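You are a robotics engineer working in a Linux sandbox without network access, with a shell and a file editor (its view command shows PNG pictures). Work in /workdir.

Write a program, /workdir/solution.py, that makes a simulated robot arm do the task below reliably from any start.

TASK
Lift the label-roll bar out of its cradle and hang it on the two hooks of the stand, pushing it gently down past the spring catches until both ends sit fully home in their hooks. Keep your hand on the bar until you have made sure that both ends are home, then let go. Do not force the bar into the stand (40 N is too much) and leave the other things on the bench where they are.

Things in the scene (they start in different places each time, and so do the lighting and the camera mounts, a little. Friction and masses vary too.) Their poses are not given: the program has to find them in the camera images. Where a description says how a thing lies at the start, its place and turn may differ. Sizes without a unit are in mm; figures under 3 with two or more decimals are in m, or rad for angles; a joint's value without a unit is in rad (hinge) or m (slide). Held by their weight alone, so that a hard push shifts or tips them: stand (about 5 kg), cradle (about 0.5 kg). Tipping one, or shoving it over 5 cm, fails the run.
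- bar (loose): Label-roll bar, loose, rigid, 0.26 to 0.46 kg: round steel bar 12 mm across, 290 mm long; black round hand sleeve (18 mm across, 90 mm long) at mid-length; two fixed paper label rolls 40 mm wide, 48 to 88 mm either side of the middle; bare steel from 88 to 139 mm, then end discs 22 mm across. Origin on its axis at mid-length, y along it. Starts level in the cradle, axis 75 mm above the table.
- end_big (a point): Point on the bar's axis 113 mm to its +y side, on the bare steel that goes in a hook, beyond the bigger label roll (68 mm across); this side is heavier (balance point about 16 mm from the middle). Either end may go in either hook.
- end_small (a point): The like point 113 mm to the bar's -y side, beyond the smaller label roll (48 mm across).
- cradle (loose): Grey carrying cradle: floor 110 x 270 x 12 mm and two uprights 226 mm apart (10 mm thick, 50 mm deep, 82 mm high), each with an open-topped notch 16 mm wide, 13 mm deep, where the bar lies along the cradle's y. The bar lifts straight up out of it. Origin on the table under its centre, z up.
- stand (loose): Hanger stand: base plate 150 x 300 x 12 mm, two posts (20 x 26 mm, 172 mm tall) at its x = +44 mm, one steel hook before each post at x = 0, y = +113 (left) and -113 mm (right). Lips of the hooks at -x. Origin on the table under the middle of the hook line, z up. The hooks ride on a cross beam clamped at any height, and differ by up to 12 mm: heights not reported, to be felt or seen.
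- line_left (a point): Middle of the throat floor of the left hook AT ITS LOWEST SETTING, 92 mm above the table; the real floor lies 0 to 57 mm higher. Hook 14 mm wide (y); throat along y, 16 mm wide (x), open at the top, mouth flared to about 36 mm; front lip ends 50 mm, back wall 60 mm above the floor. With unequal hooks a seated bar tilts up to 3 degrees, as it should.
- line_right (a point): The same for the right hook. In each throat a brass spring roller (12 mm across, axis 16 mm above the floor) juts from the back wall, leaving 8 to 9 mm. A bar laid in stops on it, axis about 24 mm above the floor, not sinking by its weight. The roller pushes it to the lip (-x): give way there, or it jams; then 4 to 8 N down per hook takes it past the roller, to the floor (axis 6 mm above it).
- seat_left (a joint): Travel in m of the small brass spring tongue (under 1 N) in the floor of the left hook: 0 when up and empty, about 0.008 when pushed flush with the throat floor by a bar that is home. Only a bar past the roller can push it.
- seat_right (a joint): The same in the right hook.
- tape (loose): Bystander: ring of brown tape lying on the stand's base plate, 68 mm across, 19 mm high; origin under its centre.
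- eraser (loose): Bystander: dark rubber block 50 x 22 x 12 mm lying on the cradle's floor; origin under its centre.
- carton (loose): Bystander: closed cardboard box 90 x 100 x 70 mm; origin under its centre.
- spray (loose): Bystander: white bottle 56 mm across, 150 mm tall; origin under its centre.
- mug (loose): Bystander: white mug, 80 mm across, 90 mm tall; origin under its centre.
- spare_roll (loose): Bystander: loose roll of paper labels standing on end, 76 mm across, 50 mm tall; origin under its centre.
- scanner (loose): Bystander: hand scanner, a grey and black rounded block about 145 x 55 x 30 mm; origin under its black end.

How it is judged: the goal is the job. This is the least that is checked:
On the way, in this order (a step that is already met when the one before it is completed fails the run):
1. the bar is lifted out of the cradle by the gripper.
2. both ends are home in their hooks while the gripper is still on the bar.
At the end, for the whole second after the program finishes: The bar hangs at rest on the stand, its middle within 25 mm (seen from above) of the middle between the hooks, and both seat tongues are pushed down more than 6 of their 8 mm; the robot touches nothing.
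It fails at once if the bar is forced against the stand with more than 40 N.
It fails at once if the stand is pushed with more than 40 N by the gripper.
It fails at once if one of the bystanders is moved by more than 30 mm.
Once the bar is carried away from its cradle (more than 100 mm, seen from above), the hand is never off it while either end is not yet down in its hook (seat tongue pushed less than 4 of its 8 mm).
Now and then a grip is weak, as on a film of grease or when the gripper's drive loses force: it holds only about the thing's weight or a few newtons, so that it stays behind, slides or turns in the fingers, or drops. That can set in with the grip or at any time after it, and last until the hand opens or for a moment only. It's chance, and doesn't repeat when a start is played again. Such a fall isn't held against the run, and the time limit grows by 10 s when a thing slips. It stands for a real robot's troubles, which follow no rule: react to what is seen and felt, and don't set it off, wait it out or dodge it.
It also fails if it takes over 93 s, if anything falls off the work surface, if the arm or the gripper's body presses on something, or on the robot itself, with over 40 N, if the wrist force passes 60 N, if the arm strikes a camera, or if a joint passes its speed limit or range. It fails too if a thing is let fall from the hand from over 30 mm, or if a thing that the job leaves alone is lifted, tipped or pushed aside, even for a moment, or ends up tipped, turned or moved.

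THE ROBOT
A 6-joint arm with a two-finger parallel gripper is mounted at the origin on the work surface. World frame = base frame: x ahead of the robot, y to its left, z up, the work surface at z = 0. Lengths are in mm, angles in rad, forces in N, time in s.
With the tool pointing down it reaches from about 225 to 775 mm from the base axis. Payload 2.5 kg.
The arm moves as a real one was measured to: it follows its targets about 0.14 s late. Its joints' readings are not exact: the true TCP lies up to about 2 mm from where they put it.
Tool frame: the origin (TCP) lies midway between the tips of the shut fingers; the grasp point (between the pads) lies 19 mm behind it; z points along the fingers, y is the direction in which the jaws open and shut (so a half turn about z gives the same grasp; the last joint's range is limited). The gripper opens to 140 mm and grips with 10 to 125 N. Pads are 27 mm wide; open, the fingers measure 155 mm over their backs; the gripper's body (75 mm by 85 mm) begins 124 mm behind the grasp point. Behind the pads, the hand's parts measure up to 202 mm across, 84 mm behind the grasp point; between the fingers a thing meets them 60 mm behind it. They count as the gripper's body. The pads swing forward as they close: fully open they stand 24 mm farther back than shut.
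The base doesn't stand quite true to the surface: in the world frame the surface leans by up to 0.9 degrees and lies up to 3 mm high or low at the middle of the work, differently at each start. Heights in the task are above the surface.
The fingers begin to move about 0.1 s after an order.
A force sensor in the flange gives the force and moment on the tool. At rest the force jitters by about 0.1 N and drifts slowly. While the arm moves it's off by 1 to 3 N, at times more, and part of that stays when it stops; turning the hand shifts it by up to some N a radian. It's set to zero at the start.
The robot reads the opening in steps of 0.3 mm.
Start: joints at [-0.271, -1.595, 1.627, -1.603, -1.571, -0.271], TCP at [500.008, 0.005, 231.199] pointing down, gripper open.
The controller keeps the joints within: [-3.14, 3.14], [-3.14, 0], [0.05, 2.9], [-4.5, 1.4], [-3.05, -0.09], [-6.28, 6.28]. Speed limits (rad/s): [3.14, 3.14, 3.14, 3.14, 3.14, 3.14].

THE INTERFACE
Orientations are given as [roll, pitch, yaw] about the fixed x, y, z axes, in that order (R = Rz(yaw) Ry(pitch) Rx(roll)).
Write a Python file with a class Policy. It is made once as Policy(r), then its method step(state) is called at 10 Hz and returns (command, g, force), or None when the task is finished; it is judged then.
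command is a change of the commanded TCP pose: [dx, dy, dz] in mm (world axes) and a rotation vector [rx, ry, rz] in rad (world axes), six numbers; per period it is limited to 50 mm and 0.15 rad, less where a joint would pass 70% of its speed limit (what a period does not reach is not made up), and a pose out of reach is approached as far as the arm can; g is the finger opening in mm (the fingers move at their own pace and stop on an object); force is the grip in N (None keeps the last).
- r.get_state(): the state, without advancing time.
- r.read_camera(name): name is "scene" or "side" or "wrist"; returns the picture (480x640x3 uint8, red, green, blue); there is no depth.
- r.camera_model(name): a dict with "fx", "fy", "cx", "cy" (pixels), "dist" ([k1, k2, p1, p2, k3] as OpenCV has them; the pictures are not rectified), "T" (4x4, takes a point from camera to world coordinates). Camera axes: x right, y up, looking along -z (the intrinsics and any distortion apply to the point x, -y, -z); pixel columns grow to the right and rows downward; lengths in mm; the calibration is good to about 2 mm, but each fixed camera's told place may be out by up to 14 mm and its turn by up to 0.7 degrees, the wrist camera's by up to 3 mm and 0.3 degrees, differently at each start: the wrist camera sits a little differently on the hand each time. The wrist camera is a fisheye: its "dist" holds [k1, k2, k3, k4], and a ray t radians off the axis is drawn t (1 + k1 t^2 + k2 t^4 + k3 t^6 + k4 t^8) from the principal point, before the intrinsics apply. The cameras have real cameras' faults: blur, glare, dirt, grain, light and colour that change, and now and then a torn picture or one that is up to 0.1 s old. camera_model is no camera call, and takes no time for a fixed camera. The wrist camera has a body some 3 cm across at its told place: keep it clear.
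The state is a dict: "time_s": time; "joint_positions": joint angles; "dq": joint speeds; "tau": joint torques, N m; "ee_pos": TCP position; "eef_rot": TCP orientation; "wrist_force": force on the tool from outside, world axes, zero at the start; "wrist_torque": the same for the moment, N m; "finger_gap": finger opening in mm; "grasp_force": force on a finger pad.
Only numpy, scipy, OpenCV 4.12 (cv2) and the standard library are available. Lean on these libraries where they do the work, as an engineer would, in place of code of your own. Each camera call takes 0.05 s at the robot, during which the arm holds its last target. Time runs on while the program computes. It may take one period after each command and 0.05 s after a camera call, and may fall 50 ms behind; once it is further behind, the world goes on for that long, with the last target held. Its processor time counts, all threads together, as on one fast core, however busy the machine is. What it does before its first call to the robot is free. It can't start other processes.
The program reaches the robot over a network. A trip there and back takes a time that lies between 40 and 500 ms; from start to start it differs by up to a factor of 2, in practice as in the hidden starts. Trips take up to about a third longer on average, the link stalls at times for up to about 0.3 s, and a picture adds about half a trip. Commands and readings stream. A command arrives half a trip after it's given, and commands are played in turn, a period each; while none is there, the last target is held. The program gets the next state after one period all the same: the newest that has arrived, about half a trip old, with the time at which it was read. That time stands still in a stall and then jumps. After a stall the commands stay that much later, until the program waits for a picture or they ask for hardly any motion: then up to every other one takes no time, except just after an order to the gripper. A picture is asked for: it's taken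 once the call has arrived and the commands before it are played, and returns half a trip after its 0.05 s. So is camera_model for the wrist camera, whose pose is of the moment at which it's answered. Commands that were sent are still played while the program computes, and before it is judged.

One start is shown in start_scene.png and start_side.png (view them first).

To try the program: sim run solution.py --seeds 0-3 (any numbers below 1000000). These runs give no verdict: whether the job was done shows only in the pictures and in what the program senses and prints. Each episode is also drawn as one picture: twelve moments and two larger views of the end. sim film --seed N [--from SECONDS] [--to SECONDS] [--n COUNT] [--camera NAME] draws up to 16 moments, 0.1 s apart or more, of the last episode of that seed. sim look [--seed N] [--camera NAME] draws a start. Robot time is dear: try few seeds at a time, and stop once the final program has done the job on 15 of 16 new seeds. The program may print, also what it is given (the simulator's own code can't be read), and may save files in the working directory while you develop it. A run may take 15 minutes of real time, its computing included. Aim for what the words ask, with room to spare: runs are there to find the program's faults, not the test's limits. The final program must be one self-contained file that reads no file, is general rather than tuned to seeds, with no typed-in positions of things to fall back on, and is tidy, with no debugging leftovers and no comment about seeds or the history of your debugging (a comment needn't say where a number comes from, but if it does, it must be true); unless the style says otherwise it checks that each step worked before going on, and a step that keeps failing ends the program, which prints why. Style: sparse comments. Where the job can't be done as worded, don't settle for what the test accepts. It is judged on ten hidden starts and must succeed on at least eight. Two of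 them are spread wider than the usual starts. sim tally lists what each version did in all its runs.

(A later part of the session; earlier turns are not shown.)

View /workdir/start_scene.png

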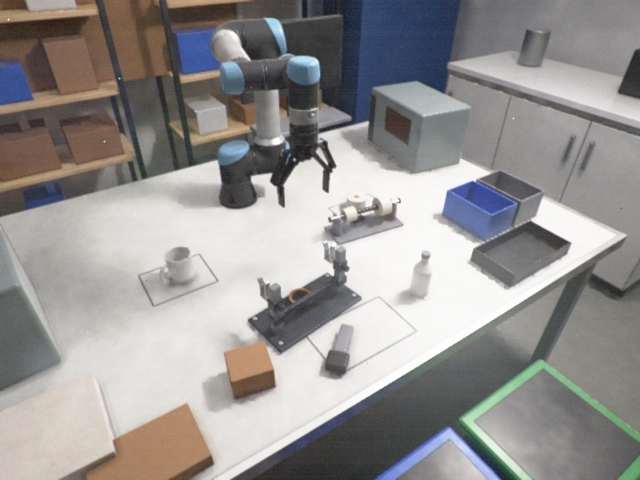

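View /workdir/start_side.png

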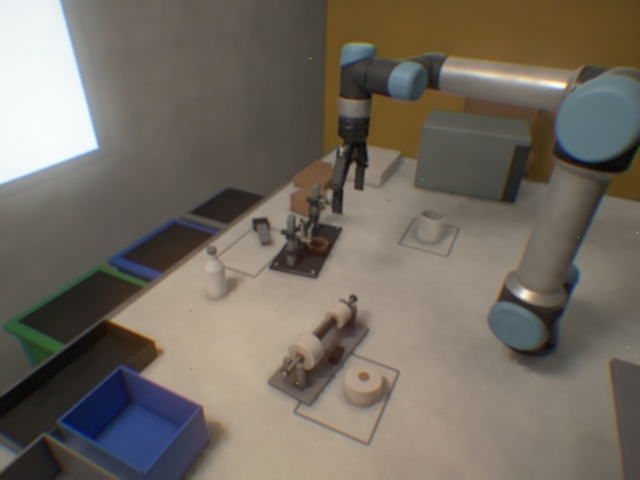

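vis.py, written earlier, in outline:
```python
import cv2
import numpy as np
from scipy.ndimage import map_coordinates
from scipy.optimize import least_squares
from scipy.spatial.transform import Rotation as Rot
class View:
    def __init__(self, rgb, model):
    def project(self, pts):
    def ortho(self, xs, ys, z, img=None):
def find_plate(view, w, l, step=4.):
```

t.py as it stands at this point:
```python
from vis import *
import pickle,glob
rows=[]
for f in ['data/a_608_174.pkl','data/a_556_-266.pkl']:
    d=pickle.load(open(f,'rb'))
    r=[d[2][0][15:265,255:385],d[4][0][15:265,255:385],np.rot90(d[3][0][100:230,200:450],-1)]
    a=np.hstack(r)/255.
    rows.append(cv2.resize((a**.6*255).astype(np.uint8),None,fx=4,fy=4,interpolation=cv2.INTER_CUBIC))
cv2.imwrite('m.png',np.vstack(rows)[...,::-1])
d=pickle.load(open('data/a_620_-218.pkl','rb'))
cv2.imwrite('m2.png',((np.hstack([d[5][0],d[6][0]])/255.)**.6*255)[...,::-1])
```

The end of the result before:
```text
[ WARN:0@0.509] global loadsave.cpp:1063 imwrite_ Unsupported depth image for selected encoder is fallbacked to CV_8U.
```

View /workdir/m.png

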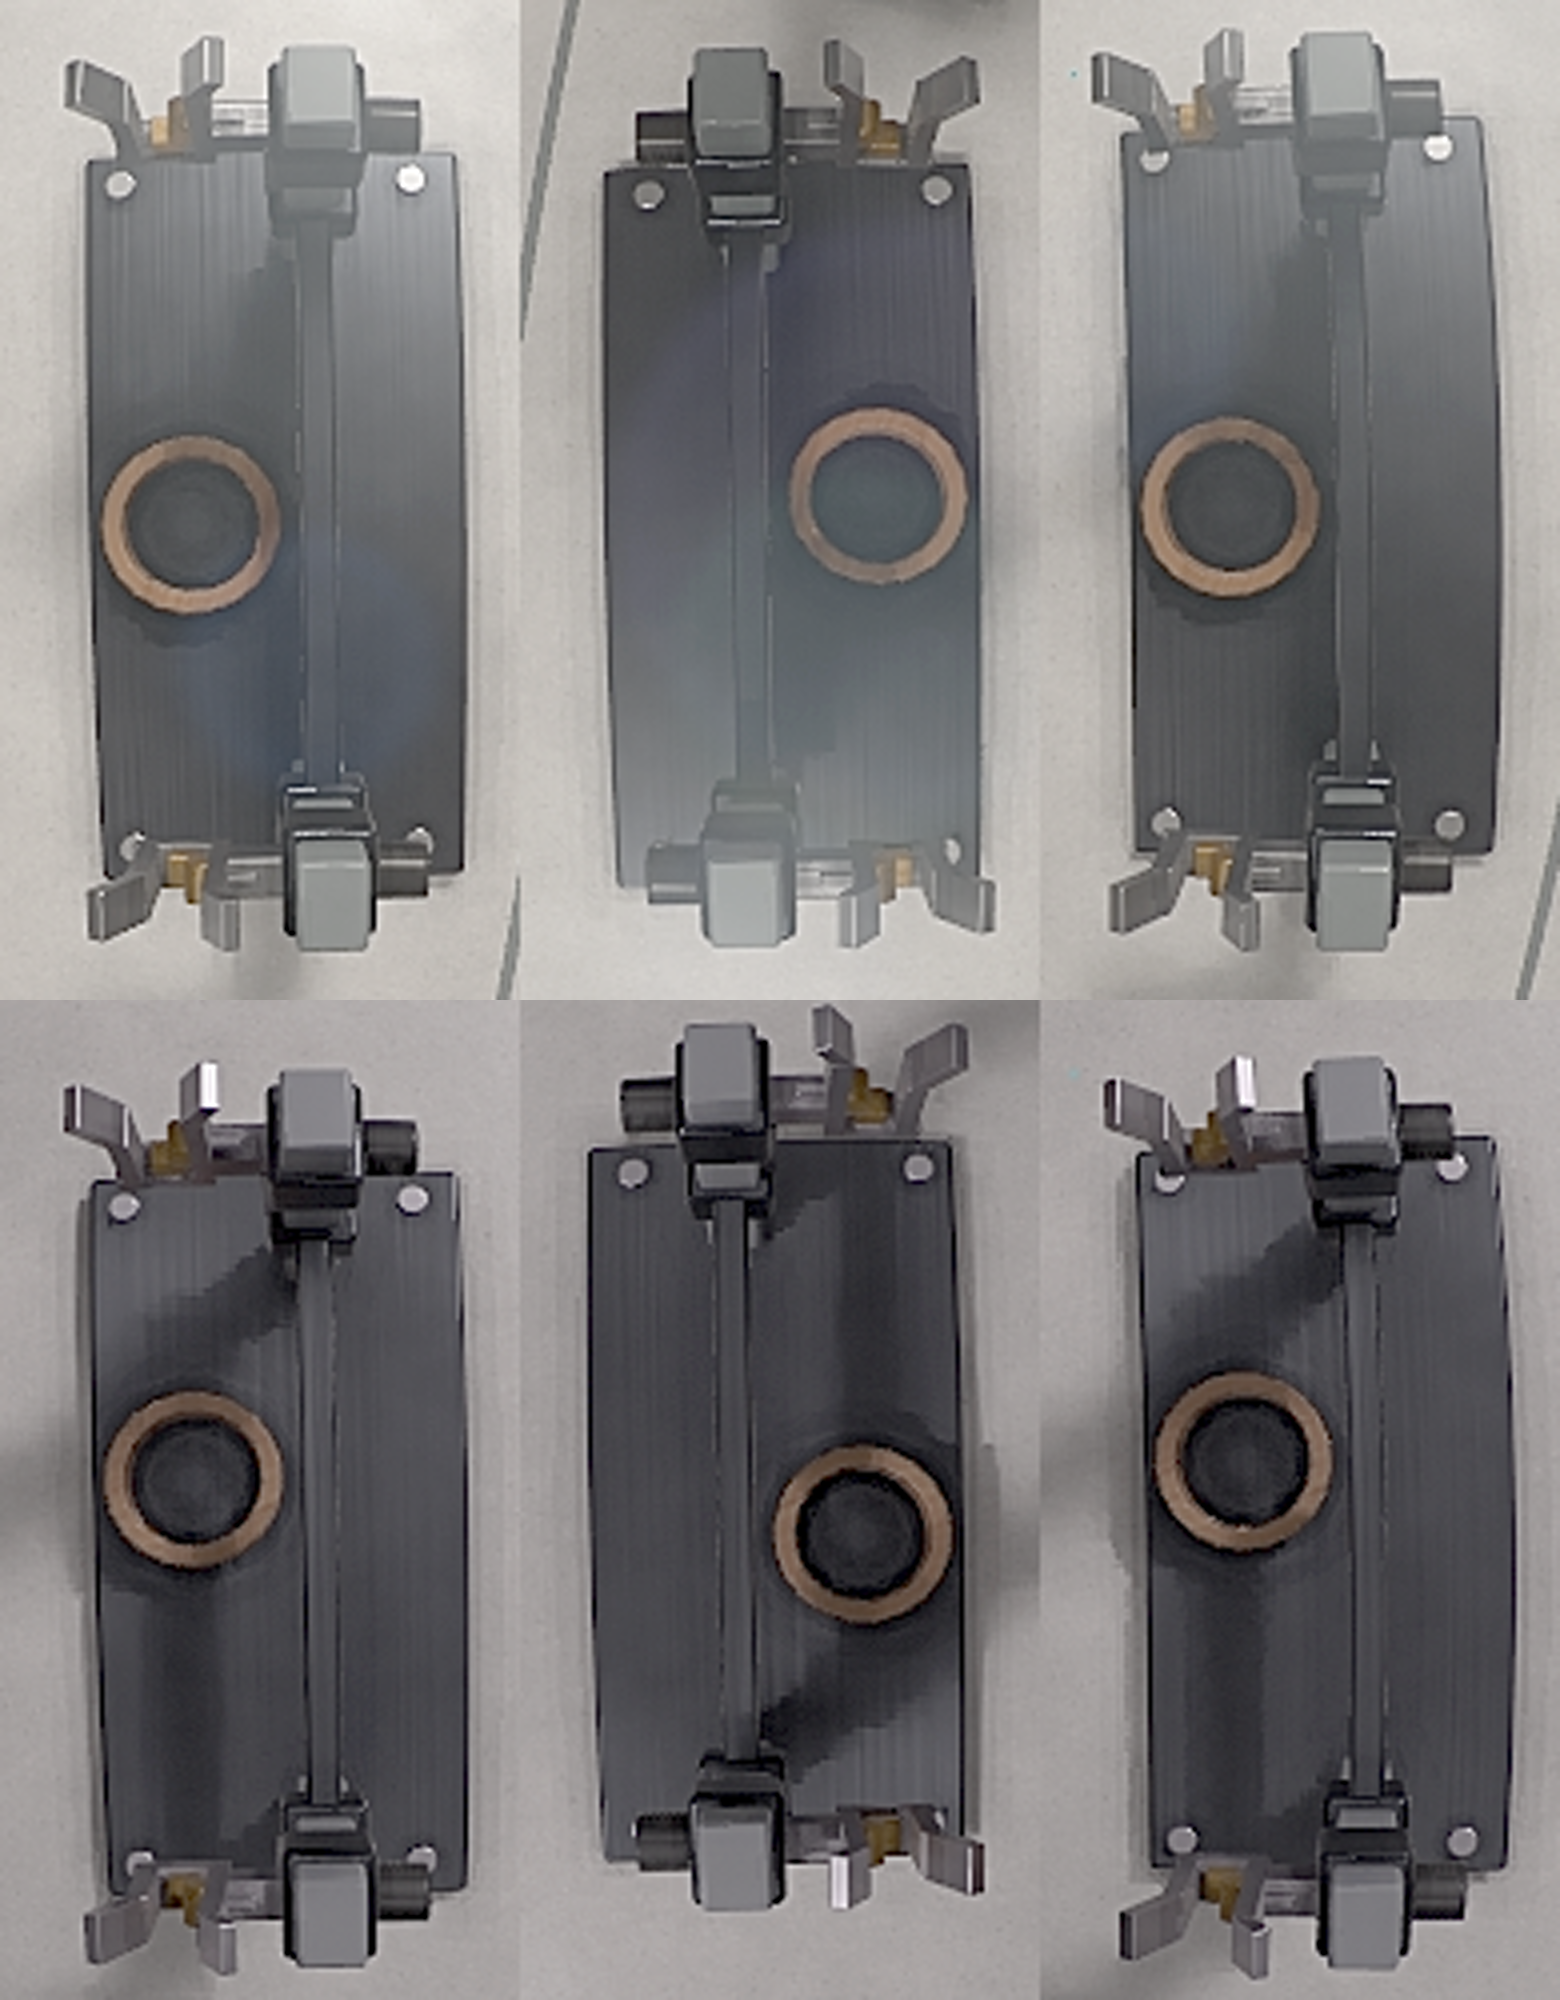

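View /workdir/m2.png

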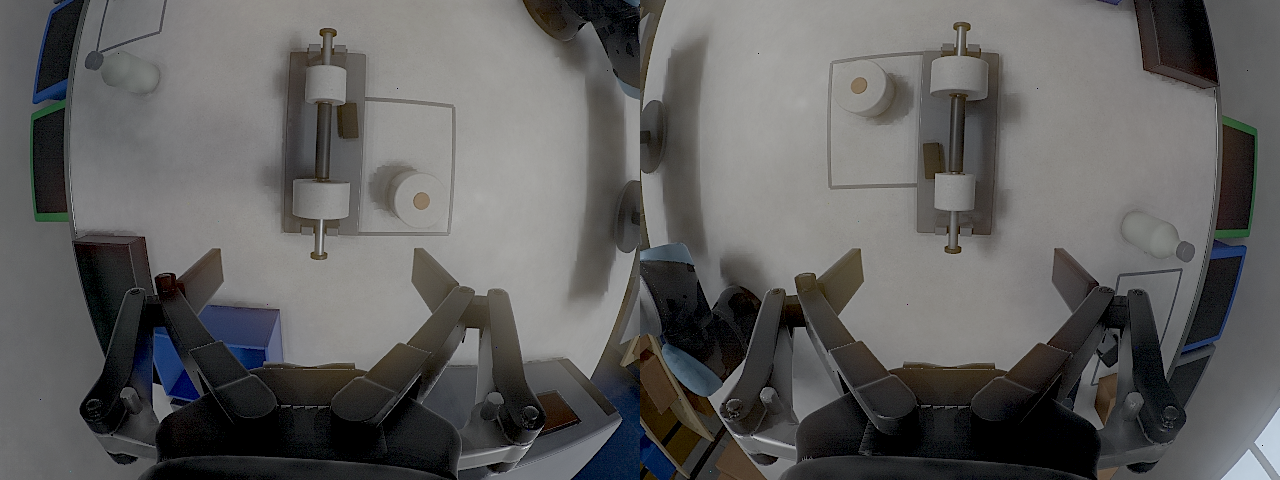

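```bash
cd /workdir; cat > t.py <<'E'
from vis import *
import pickle,glob
np.set_printoptions(precision=2,suppress=True)
rows=[]
for f,c,yaw in [('data/a_608_174.pkl',(608,174),.1047),('data/a_556_-266.pkl',(556,-266),.2618)]:
    d=pickle.load(open(f,'rb'));r=[]
    for im,m,st in d[:5]:
        v=View(im,m);print(v.eye,st['ee_pos'])
        X,Y=np.meshgrid(np.arange(-100,100,.5),np.arange(190,-190,-.5))
        P=np.dstack([X,Y,X*0+12])@Rot.from_euler('z',yaw).as_matrix().T+[*c,0]
        o=cv2.remap(im,v.project(P).astype(np.float32),None,cv2.INTER_CUBIC)
        o=((o/255.)**.6*255).astype(np.uint8)
        cv2.rectangle(o,(50,80),(350,680),(255,0,0),1)
        r.append(o)
    rows.append(np.hstack(r))
cv2.imwrite('m.png',np.vstack(rows)[...,::-1])
E
python3 t.py
```

View /workdir/m.png

```text
[574.96  -3.04 454.93] [500.01   0.01 231.2 ]
[494.95  -3.05 593.73] [420.   0. 370.]
[613.65 149.4  483.73] [618.45  74.55 260.  ]
[613.24 171.49 483.73] [538.38 166.68 260.  ]
[602.35 198.59 483.73] [597.55 273.45 260.  ]
[574.96  -3.04 454.93] [500.01   0.01 231.2 ]
[494.95  -3.05 593.73] [420.  -0. 370.]
[ 565.42 -289.41  483.73] [ 581.88 -362.59  260.  ]
[ 561.57 -267.66  483.73] [ 488.38 -284.12  260.  ]
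[ 546.58 -242.59  483.73] [ 530.12 -169.41  260.  ]
```

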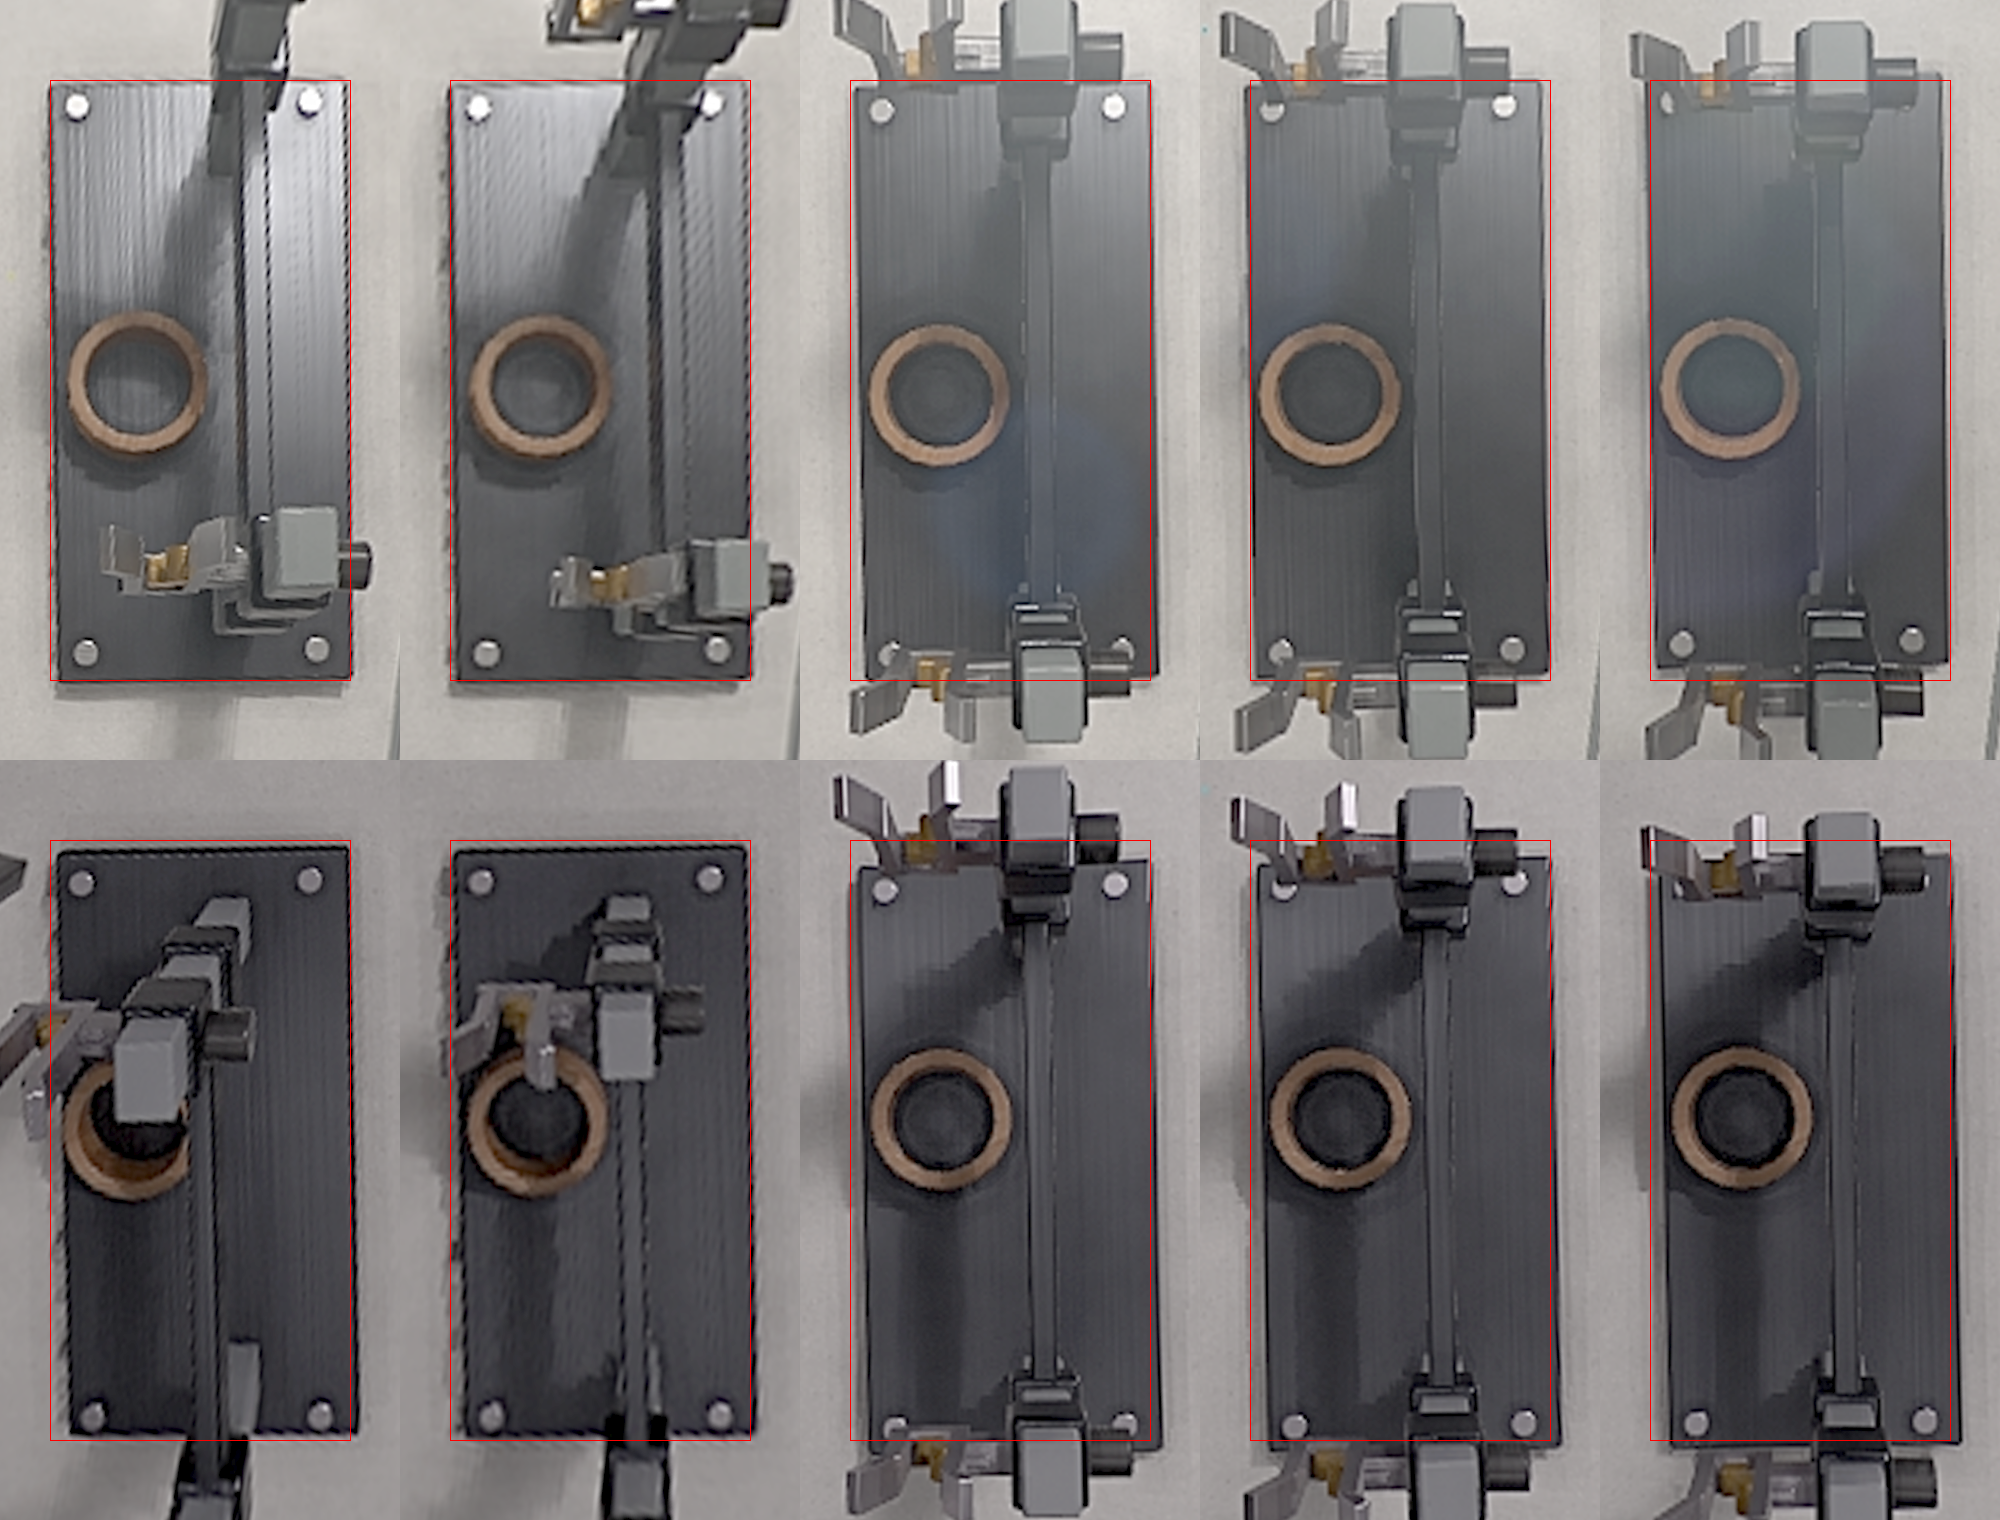

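```bash
cd /workdir; cat > t.py <<'E'
from vis import *
import pickle,glob
np.set_printoptions(precision=2,suppress=True,linewidth=200)
for f,c,yaw in [('data/a_608_174.pkl',(608,174),.1047),('data/a_556_-266.pkl',(556,-266),.2618),('data/a_548_274.pkl',(548,274),-.314),('data/a_620_-218.pkl',(620,-218),.052)]:
    d=pickle.load(open(f,'rb'));obs=[];Rz=Rot.from_euler('z',yaw).as_matrix()
    for k,(im,m,st) in enumerate(d[:5]):
        v=View(im,m)
        for sx in (-1,1):
          for sy in (-1,1):
            X,Y=np.meshgrid(np.arange(-22,22.1,.25)+sx*59,np.arange(-22,22.1,.25)+sy*136)
            P=np.dstack([X,Y,X*0+12])@Rz.T+[*c,0];uv=v.project(P).astype(np.float32)
            o=cv2.remap(im.astype(np.float32).mean(2),uv,None,cv2.INTER_CUBIC)
            t=np.zeros((65,65),np.float32);cv2.circle(t,(32,32),23,1,-1)
            r=cv2.matchTemplate(o,t,cv2.TM_CCOEFF_NORMED);_,mx,_,l=cv2.minMaxLoc(r)
            if mx>.84: obs.append((v,sx,sy,uv[l[1]+32,l[0]+32],k))
    for fs in (1e-3,5):
      def res(x):
        R=Rot.from_euler('xyz',np.radians(x[3:6])+[0,0,yaw]).as_matrix();o=[]
        for v,sx,sy,uv,k in obs:
            P=R@[sx*x[6],sy*x[7],0]+x[:3]+[*c,0]
            q=Rot.from_rotvec(np.radians(x[11:14])).apply((P-v.eye)@v.R-x[8:11])@v.R.T+v.eye
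            o+=list(((v.project(q)-v.K[:2,2])*(1+x[14]/100)+v.K[:2,2]-uv)/.2)
        return np.r_[o,x[8:11]/2,x[11:14]/.2,x[14]/fs]
      r=least_squares(res,[0,0,12,0,0,0,60,138]+[0]*7)
      print(len(obs),r.x,np.std(r.fun[:-7])*.2)
E
python3 t.py
```

```text
9 [ -1.5    1.65  16.22   0.8   -0.35   1.52  57.25 134.47  -3.17  -1.89  -0.44  -0.04  -0.26   0.53   0.  ] 0.09873729886913385
9 [ -1.51   1.73  12.97   0.72  -0.36   1.51  57.29 134.56  -3.02  -1.96  -0.45  -0.11  -0.24   0.53   0.59] 0.09623350749966743
12 [  4.44  -6.68   8.87   0.52  -1.24   1.49  57.82 135.96  -2.65  -0.47  -0.11  -0.07  -0.37   0.22  -0.  ] 0.10891981428551685
12 [  4.35  -6.35  15.19   0.14  -1.22   1.47  57.73 135.75  -1.39  -0.55  -0.13   0.08  -0.21   0.2   -1.09] 0.09898988870847064
13 [ -0.83  -1.57  20.47   0.79   0.57   1.4   57.5  134.81  -3.42  -2.23  -0.52  -0.    -0.52   0.35   0.  ] 0.13048745318396066
13 [ -0.84  -1.44  15.3    0.64   0.53   1.37  57.52 134.66  -2.29  -2.4   -0.56  -0.1   -0.35   0.31   1.  ] 0.14324288633814847
16 [  1.81  -6.95  11.47   0.39   0.36  -0.59  57.74 135.67  -0.38  -1.71  -0.39  -0.04  -0.3    0.15  -0.  ] 0.09968493561562487
16 [  1.81  -6.8   14.82   0.22   0.38  -0.59  57.71 135.56   0.23  -1.87  -0.43   0.06  -0.22   0.15  -0.6 ] 0.09422111828426502
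```

```bash
cd /workdir; cat > t.py <<'E'
from vis import *
import pickle,glob
np.set_printoptions(precision=2,suppress=True,linewidth=200)
d=pickle.load(open('data/a_556_-266.pkl','rb'))
im=d[2][0].mean(2)
print(im[90:110,270:286].mean(0));print(im[90:110,364:380].mean(0))
E
python3 t.py
cat > bar.py <<'E'
def bar_candidates(view, z, count=4, step=4.0):
    xs, ys = np.arange(60, 950, step), np.arange(-680, 680, step)
    g = view.ortho(xs, ys, z)
    fine, wide = cv2.GaussianBlur(g, (0, 0), 0.7), cv2.GaussianBlur(g, (0, 0), 1.8)
    X, Y = np.meshgrid(xs, ys, indexing="ij")
    yaws = np.radians(np.arange(-90, 90, 5))
    scores = []
    for yaw in yaws:
        def at(img, x, y):
            d = -Rot.from_euler('z',yaw).apply([x,y,0]) / step
            return np.roll(img,np.rint(d[:2]).astype(int),(0,1))
        sleeve = sum(at(fine, 0, y) for y in (-20, -10, 0, 10, 20))/5
        rolls = np.min([at(wide, x, y) for x in (-10, 10) for y in (-66, 66)], 0)
        flank = np.min([np.maximum(at(fine, x, -20), at(fine, x, 20)) for x in (-19, 19)], 0)
        scores.append(np.minimum(rolls - sleeve, 2 * (flank - sleeve)))
    best, which = np.max(scores, 0) * (np.abs(np.hypot(X, Y) - 520) < 290), np.argmax(scores, 0)
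    found = []
    for _ in range(count):
        i = np.unravel_index(best.argmax(), best.shape)
        found.append(np.array([X[i], Y[i], z, yaws[which[i]], best[i]]))
        best[np.hypot(X - X[i], Y - Y[i]) < 50] = -1
    return found
E
cat vis.py bar.py > t.py; cat >> t.py <<'E'
import pickle,glob,time
np.set_printoptions(precision=2,suppress=True,linewidth=200)
for f in sorted(glob.glob('data/a_*')):
    d=pickle.load(open(f,'rb'));t=time.time();print(f,bar_candidates(View(*d[1][:2]),75),time.time()-t)
E
python3 t.py
```

```text
[112.3  112.67 117.32 104.62  52.78  54.93  62.12  40.63  13.77  51.38  45.42  45.37  45.03  43.27  42.37  40.72]
[ 42.42  41.55  42.98  44.43  41.42  47.1   21.45 108.62 112.73 104.85 115.85 121.5  120.95 120.6  119.22 129.2 ]
data/a_548_274.pkl [array([ 84.  , 220.  ,  75.  ,   0.87,   1.29]), array([616.  , 408.  ,  75.  ,  -1.48,   1.24]), array([ 160.  , -340.  ,   75.  ,    1.4 ,    1.24]), array([  64.  , -492.  ,   75.  ,    0.26,    1.18])] 0.07548642158508301
data/a_556_-266.pkl [array([436.  , 208.  ,  75.  ,  -0.7 ,   2.03]), array([240.  , 284.  ,  75.  ,  -0.87,   1.85]), array([192.  , 392.  ,  75.  ,  -1.31,   1.78]), array([ 180.  , -332.  ,   75.  ,   -1.48,    1.62])] 0.05034136772155762
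data/a_608_174.pkl [array([  64.  , -480.  ,   75.  ,    0.26,    1.19]), array([ 536.  , -204.  ,   75.  ,   -0.87,    1.14]), array([608.  , 316.  ,  75.  ,   1.48,   1.14]), array([ 188.  , -332.  ,   75.  ,   -1.4 ,    1.09])] 0.047573089599609375
data/a_620_-218.pkl [array([ 668.  , -368.  ,   75.  ,    1.22,    1.67]), array([ 652.  , -316.  ,   75.  ,   -1.05,    1.56]), array([  76.  , -472.  ,   75.  ,    0.52,    1.54]), array([  80.  , -216.  ,   75.  ,   -1.05,    1.47])] 0.05007052421569824
```

```bash
cd /workdir; cat > t.py <<'E'
from vis import *
import pickle,glob
np.set_printoptions(precision=2,suppress=True,linewidth=200)
def line(a,b,o,pol,n):
    a,b=np.array(a,float),np.array(b,float);P=np.linspace(a,b,n)
    return np.c_[P,np.tile([*(b-a)/np.linalg.norm(b-a),*o,pol],(n,1))]
def model(g):
    cx,hw,hl,sx,sy,sr,pz,pw,pl=g;E=[]
    for s in (-1,1):
        E.append(line([cx+s*hw,-130,12],[cx+s*hw,130,12],[s,0,0],1,12))
        E.append(line([cx-70,s*hl,12],[cx+70,s*hl,12],[0,s,0],1,12))
        E.append(line([37,s*(113+pl),pz],[51,s*(113+pl),pz],[0,s,0],1,8))
        E.append(line([37,s*(113-pl),pz],[51,s*(113-pl),pz],[0,-s,0],-1,4))
        for t in (-1,1):
            E.append(line([44+t*pw,s*103,pz],[44+t*pw,s*115,pz],[t,0,0],0,4))
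            a=np.arange(10)*np.pi/5;c,n=np.cos(a),np.sin(a);z=a*0
            E.append(np.c_[cx+t*sx+sr*c,s*sy+sr*n,z+14,-n,c,z,c,n,z,z-1])
    return np.vstack(E)
rows=[];prof=[]
for f,c,yaw in [('data/a_608_174.pkl',(606.5,175.6),.1047+.026),('data/a_556_-266.pkl',(560.4,-272.6),.2618+.026),('data/a_548_274.pkl',(547,272.5),-.314+.024),('data/a_620_-218.pkl',(622,-225),.052-.01)]:
    d=pickle.load(open(f,'rb'));V=[View(*e[:2]) for e in d[:5]]
    for v in V: v.g=cv2.GaussianBlur(v.rgb.astype(np.float32).mean(2),(0,0),.7)
    g0=np.array([20,74,148,58,136,5.5,172,10,13.])
    x0=np.r_[c[0]-20*np.cos(yaw),c[1]-20*np.sin(yaw),0,0,0,np.degrees(yaw),np.zeros(6),g0]
    sg=np.r_[50,50,4,.5,.5,5,2,2,2,.2,.2,.2,5,5,5,5,5,2,10,2,2];x=x0.copy()
    def pr(x,v,P):
        W=Rot.from_euler('xyz',x[3:6],degrees=True).apply(P)+x[:3]
        return v.project(Rot.from_rotvec(np.radians(x[9:12])).apply((W-v.eye)@v.R-x[6:9])@v.R.T+v.eye)
    for rng in (5,3,2,1.5):
        O=[];E=model(x[12:])
        for v in V:
            uv=pr(x,v,E[:,:3]);t=pr(x,v,E[:,:3]+E[:,3:6])-uv;o=pr(x,v,E[:,:3]+E[:,6:9])-uv
            n=t[:,::-1]*[1,-1];n*=(np.sign((n*o).sum(1))/np.linalg.norm(n,axis=1))[:,None]
            s=np.arange(-rng,rng+.01,.125);Q=uv[:,None]+s[:,None]*n[:,None]
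            sm=lambda Q:map_coordinates(v.g,[Q[...,1],Q[...,0]],order=3)
            G=sm(Q+.5*n[:,None])-sm(Q-.5*n[:,None]);G=np.where(E[:,9:]==0,abs(G),G*E[:,9:])
            k=G.argmax(1);w=(G.max(1)>5)&(k>0)&(k<len(s)-1)
            O.append((v,uv+s[k,None]*n,n,w))
        def res(x):
            E=model(x[12:]);return np.concatenate([((pr(x,v,E[:,:3])-q)*n).sum(1)*w/.4 for v,q,n,w in O]+[np.tile((x-x0)/sg/2,16)])
        x=least_squares(res,x,loss='cauchy').x
    print(x)
    r=[];p=[]
    for v in V:
        uv=pr(x,v,model(x[12:])[:,:3]);c0=np.clip(uv.mean(0).astype(int)-130,0,None)
        im=cv2.resize(((v.rgb[c0[1]:c0[1]+260,c0[0]:c0[0]+260]/255)**.6*255).astype(np.uint8),None,fx=3,fy=3,interpolation=2)
        for s in (1,-1):
            X,Z=np.meshgrid(np.arange(-35,30,.2),np.arange(215,85,-.2))
            q=pr(x,v,np.c_[X.ravel(),X.ravel()*0+106*s,Z.ravel()]).reshape(*X.shape,2).astype(np.float32)
            o=((cv2.remap(v.rgb,q,None,2)/255)**.6*255).astype(np.uint8)
            o[25::50,::4]=(255,0,0);o[::4,25::50]=(255,0,0)
            p.append(o)
    prof.append(np.hstack(p[4:]))
cv2.imwrite('m.png',np.vstack(prof[:3])[...,::-1])
E
python3 t.py
```

View /workdir/m.png

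```text
[581.05 172.21  -1.22   0.75  -0.63   7.41  -2.67  -2.24  -0.72   0.01  -0.26   0.52  27.55  74.47 149.85  57.49 135.33   5.38 172.81   9.52  12.21]
[ 550.39 -275.77   -4.48    0.51   -0.46   16.46   -1.21    0.61   -0.76   -0.13   -0.27    0.33   10.38   77.43  148.72   57.87  135.9     5.7   171.49    8.58   11.48]
[520.7  280.41   3.04   0.81   0.3  -16.73  -1.91  -2.3    0.28   0.02  -0.32   0.29  30.41  74.98 150.17  61.18 135.44   5.2  171.27   9.53  12.92]
[ 599.71 -225.73   -4.59    0.14   -0.04    2.34    0.52   -0.63   -1.11   -0.16   -0.23    0.21   24.65   74.9   150.75   56.11  136.53    5.65  174.26   13.88   12.39]
```

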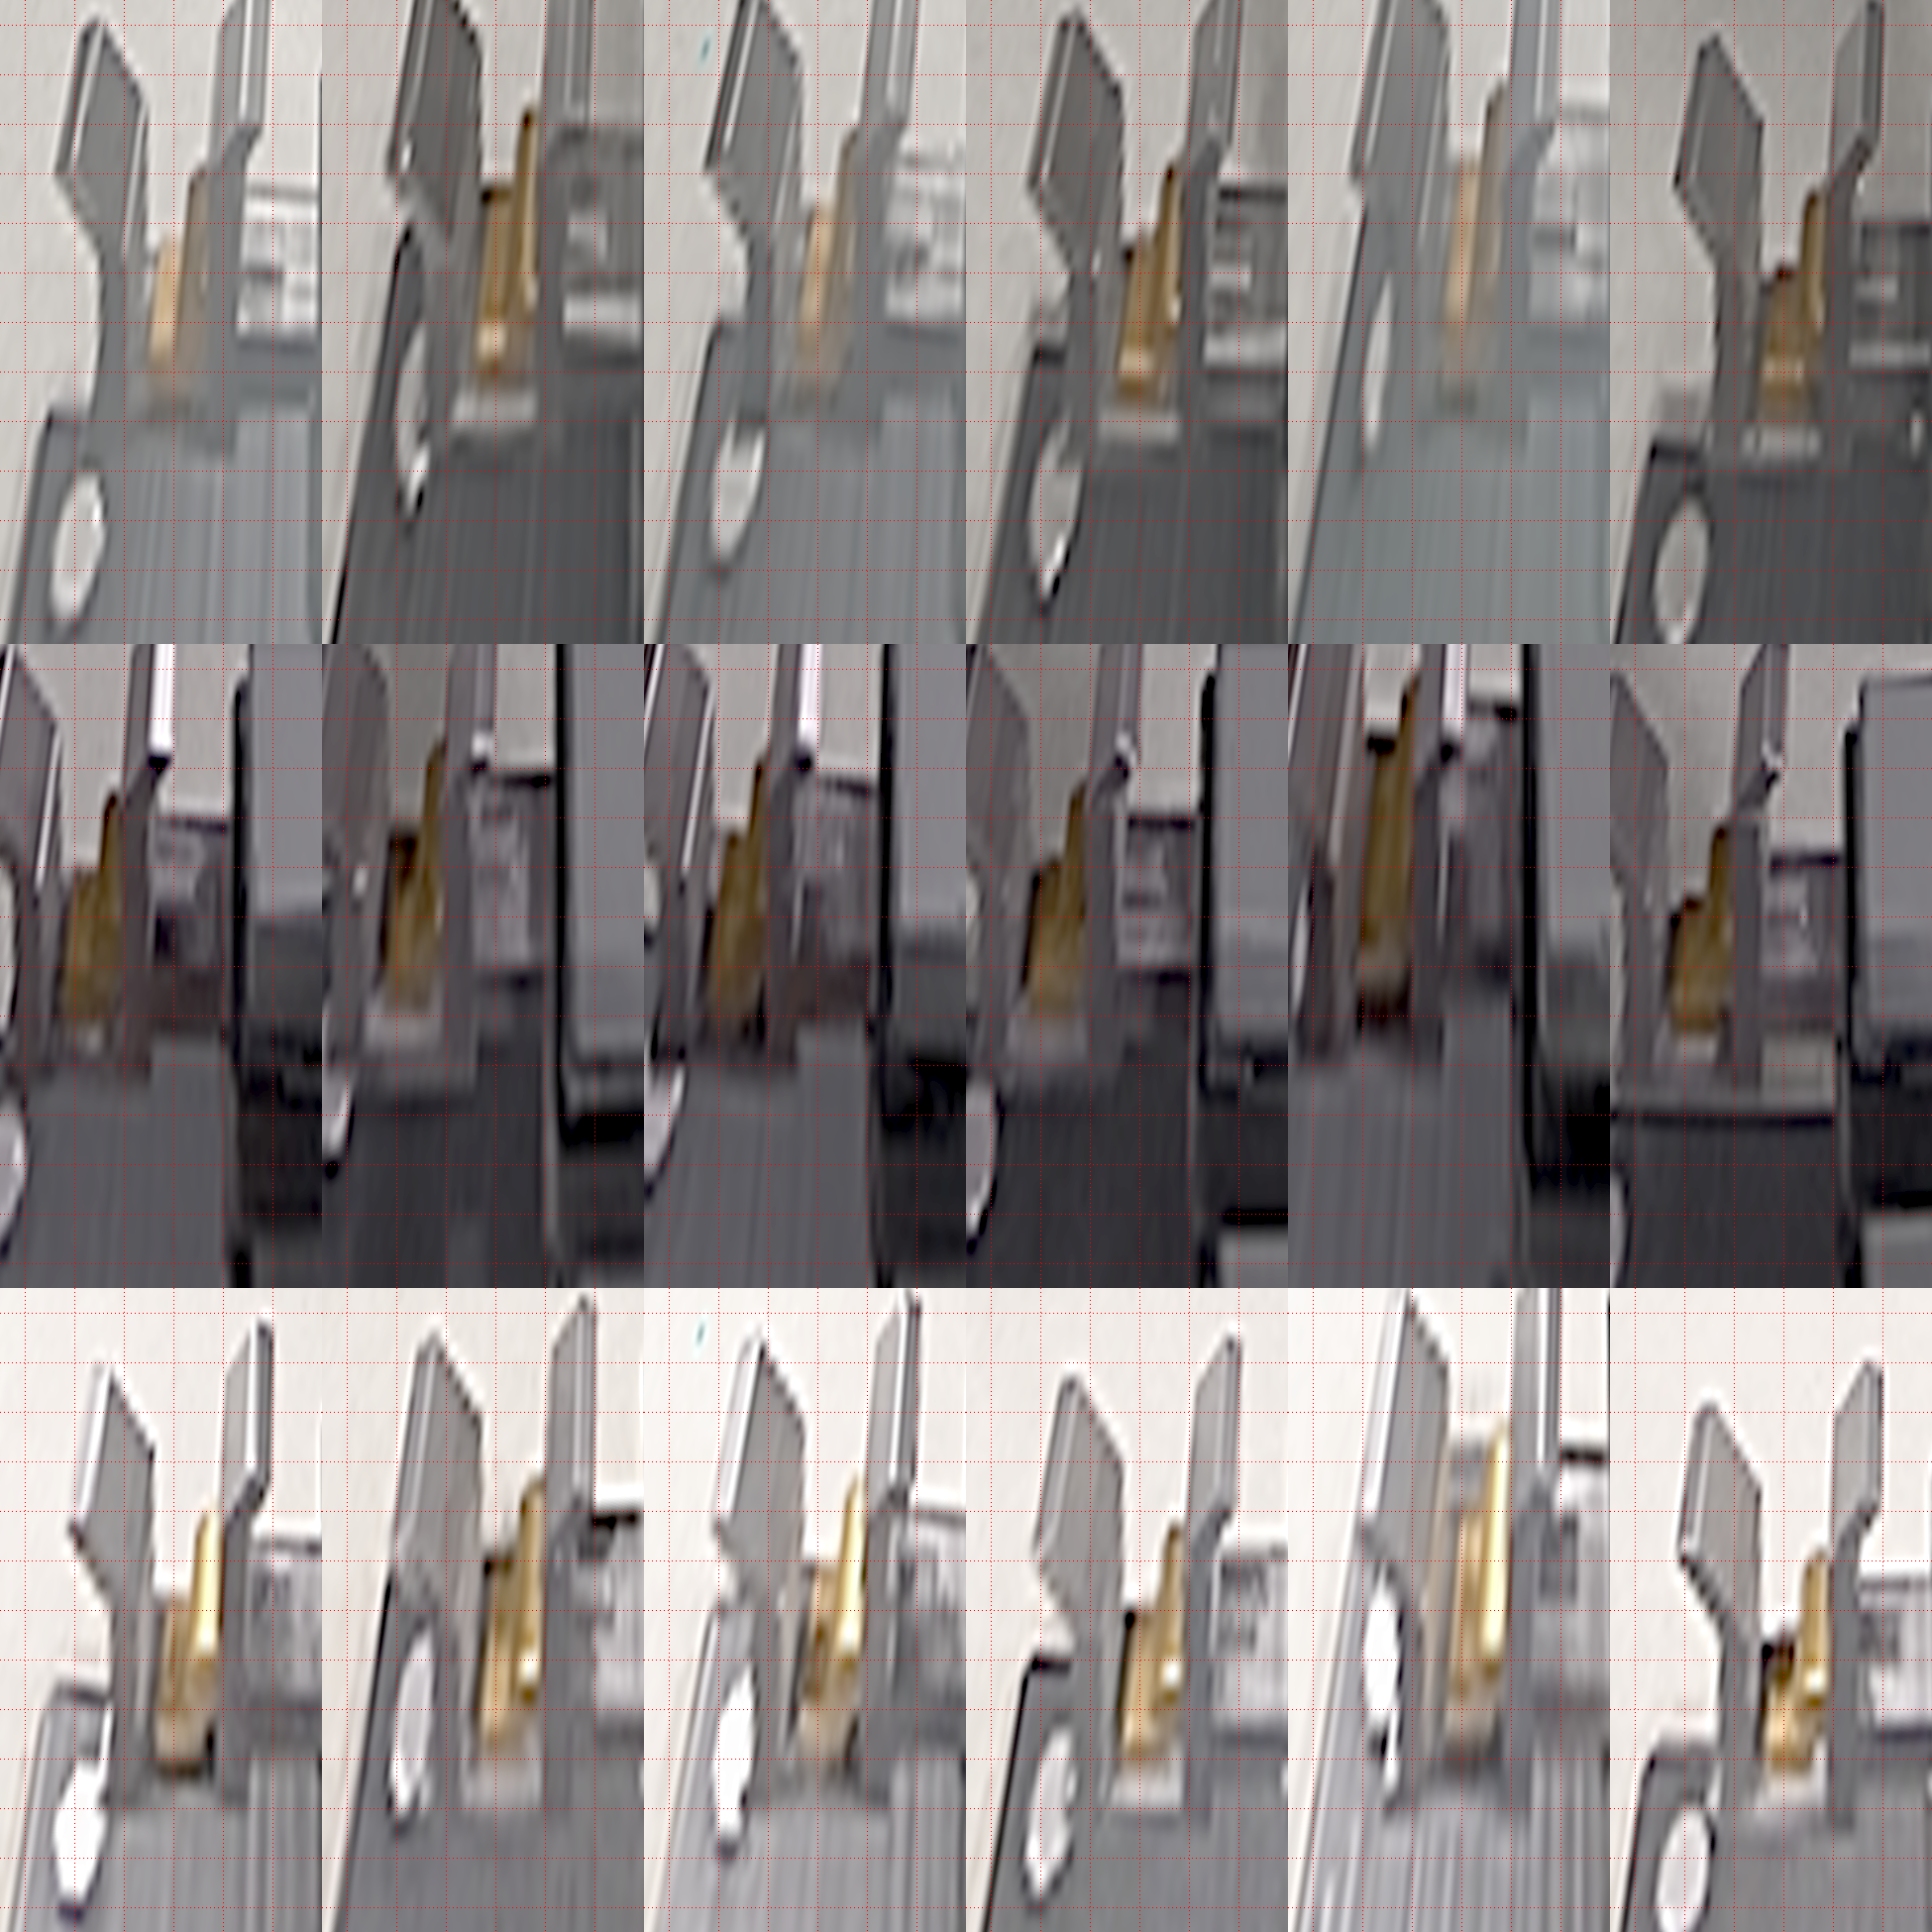

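```bash
cd /workdir; sed -i 's/g0=np.array(\[20,74,148,58,136,5.5,172,10,13.\])/g0=np.array([27,75,150,58,136,5.5,172,9.5,12.5])/; s/-20\*np/-27*np/g' t.py; cp t.py calib.py; python3 t.py
cat > bar.py <<'E'
HAND_OUTLINE = np.array([(70, 479), (70, 400), (125, 283), (160, 268), (185, 268), (228, 240), (228, 290), (208, 315), (262, 360),
  (378, 360), (430, 315), (410, 290), (410, 240), (465, 280), (520, 285), (565, 400), (565, 479)])
def bar_candidates(view, z, count=4, step=4.0):
    xs, ys = np.arange(60, 950, step), np.arange(-680, 680, step)
    img=view.rgb.astype(np.float32).mean(2)
    img=(img+5)/(5+cv2.blur(cv2.morphologyEx(cv2.blur(img,(5,5)),cv2.MORPH_CLOSE,np.ones((101,101))),(61,61)))
    cv2.fillPoly(img,[HAND_OUTLINE],0.6)
    g = np.minimum(view.ortho(xs, ys, z,img),.9)
    fine, wide = cv2.GaussianBlur(g, (0, 0), 0.7), cv2.GaussianBlur(g, (0, 0), 1.2)
    dark=cv2.erode(fine,np.ones((5,5)))
    X, Y = np.meshgrid(xs, ys, indexing="ij")
    yaws = np.radians(np.arange(-90, 90, 4))
    scores = []
    for yaw in yaws:
        def at(img, x, y):
            d = -Rot.from_euler('z',yaw).apply([x,y,0]) / step
            return np.roll(img,np.rint(d[:2]).astype(int),(0,1))
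        sleeve = np.max([at(fine, 0, y) for y in (-20, -10, 0, 10, 20)],0)
        rolls = np.min([at(wide, x, y) for x in (-12,0, 12) for y in (-76,-60, 60,76)], 0)
        flank = np.mean([at(fine, x, y) for x in (-19, 19) for y in (-20,0,20)], 0)
        disc=np.maximum(at(dark,0,142),at(dark,0,-142))
        parts=[rolls-sleeve,2*(flank-sleeve),rolls-disc]
        scores.append(np.min(parts,0)+.2*np.mean(parts,0))
    best, which = np.max(scores, 0) * (np.abs(np.hypot(X, Y) - 520) < 290), np.argmax(scores, 0)
    found = []
    for _ in range(count):
        i = np.unravel_index(best.argmax(), best.shape)
        found.append(np.array([X[i], Y[i], z, yaws[which[i]], best[i]]))
        best[np.hypot(X - X[i], Y - Y[i]) < 50] = -1
    return found
E
cat vis.py bar.py > t.py; cat >> t.py <<'E'
import pickle,glob,time
np.set_printoptions(precision=2,suppress=True,linewidth=200)
for f in sorted(glob.glob('data/a_*')):
    d=pickle.load(open(f,'rb'));t=time.time();print(f,*bar_candidates(View(*d[1][:2]),75),time.time()-t)
E
python3 t.py
```

```text
[580.35 172.1   -1.15   0.75  -0.38   7.39  -2.61  -2.26  -0.71   0.01  -0.25   0.51  28.15  74.45 149.9   57.81 135.4    5.47 172.89   9.51  12.21]
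[ 533.08 -280.73   -3.5     0.13   -0.46   16.4    -2.65   -0.1    -0.81   -0.07   -0.45    0.28   28.49   77.26  148.28   57.71  135.55    5.69  171.31   10.03   12.55]
[520.36 280.57   2.88   0.84   0.42 -16.7   -1.93  -2.18   0.27   0.    -0.32   0.3   30.73  74.99 150.19  61.23 135.44   5.18 171.61   9.57  12.92]
[ 594.33 -226.07   -4.63    0.15    0.45    2.41    0.7    -1.03   -1.22   -0.1    -0.22    0.2    29.98   74.99  150.71   60.54  136.76    5.61  174.91   10.22   12.41]
data/a_548_274.pkl [356.   288.    75.     0.87   0.32] [784.   -16.    75.    -0.52   0.24] [ 420.   -224.     75.      0.24    0.22] [ 276.   -188.     75.      1.43    0.17] 0.11247491836547852
data/a_556_-266.pkl [764.   -40.    75.     0.17   0.43] [664.    -8.    75.    -0.45   0.32] [452.   212.    75.    -0.17   0.26] [ 368.   -320.     75.      1.36    0.26] 0.10571861267089844
data/a_608_174.pkl [632.   320.    75.    -1.01   0.41] [ 620.   -100.     75.     -0.45    0.38] [664.    44.    75.    -0.45   0.29] [564.   328.    75.    -0.03   0.27] 0.09722375869750977
data/a_620_-218.pkl [ 672.   -368.     75.      1.22    0.44] [452.   352.    75.    -0.03   0.34] [656.    28.    75.    -0.24   0.27] [724.   -36.    75.    -0.45   0.23] 0.10526227951049805
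```

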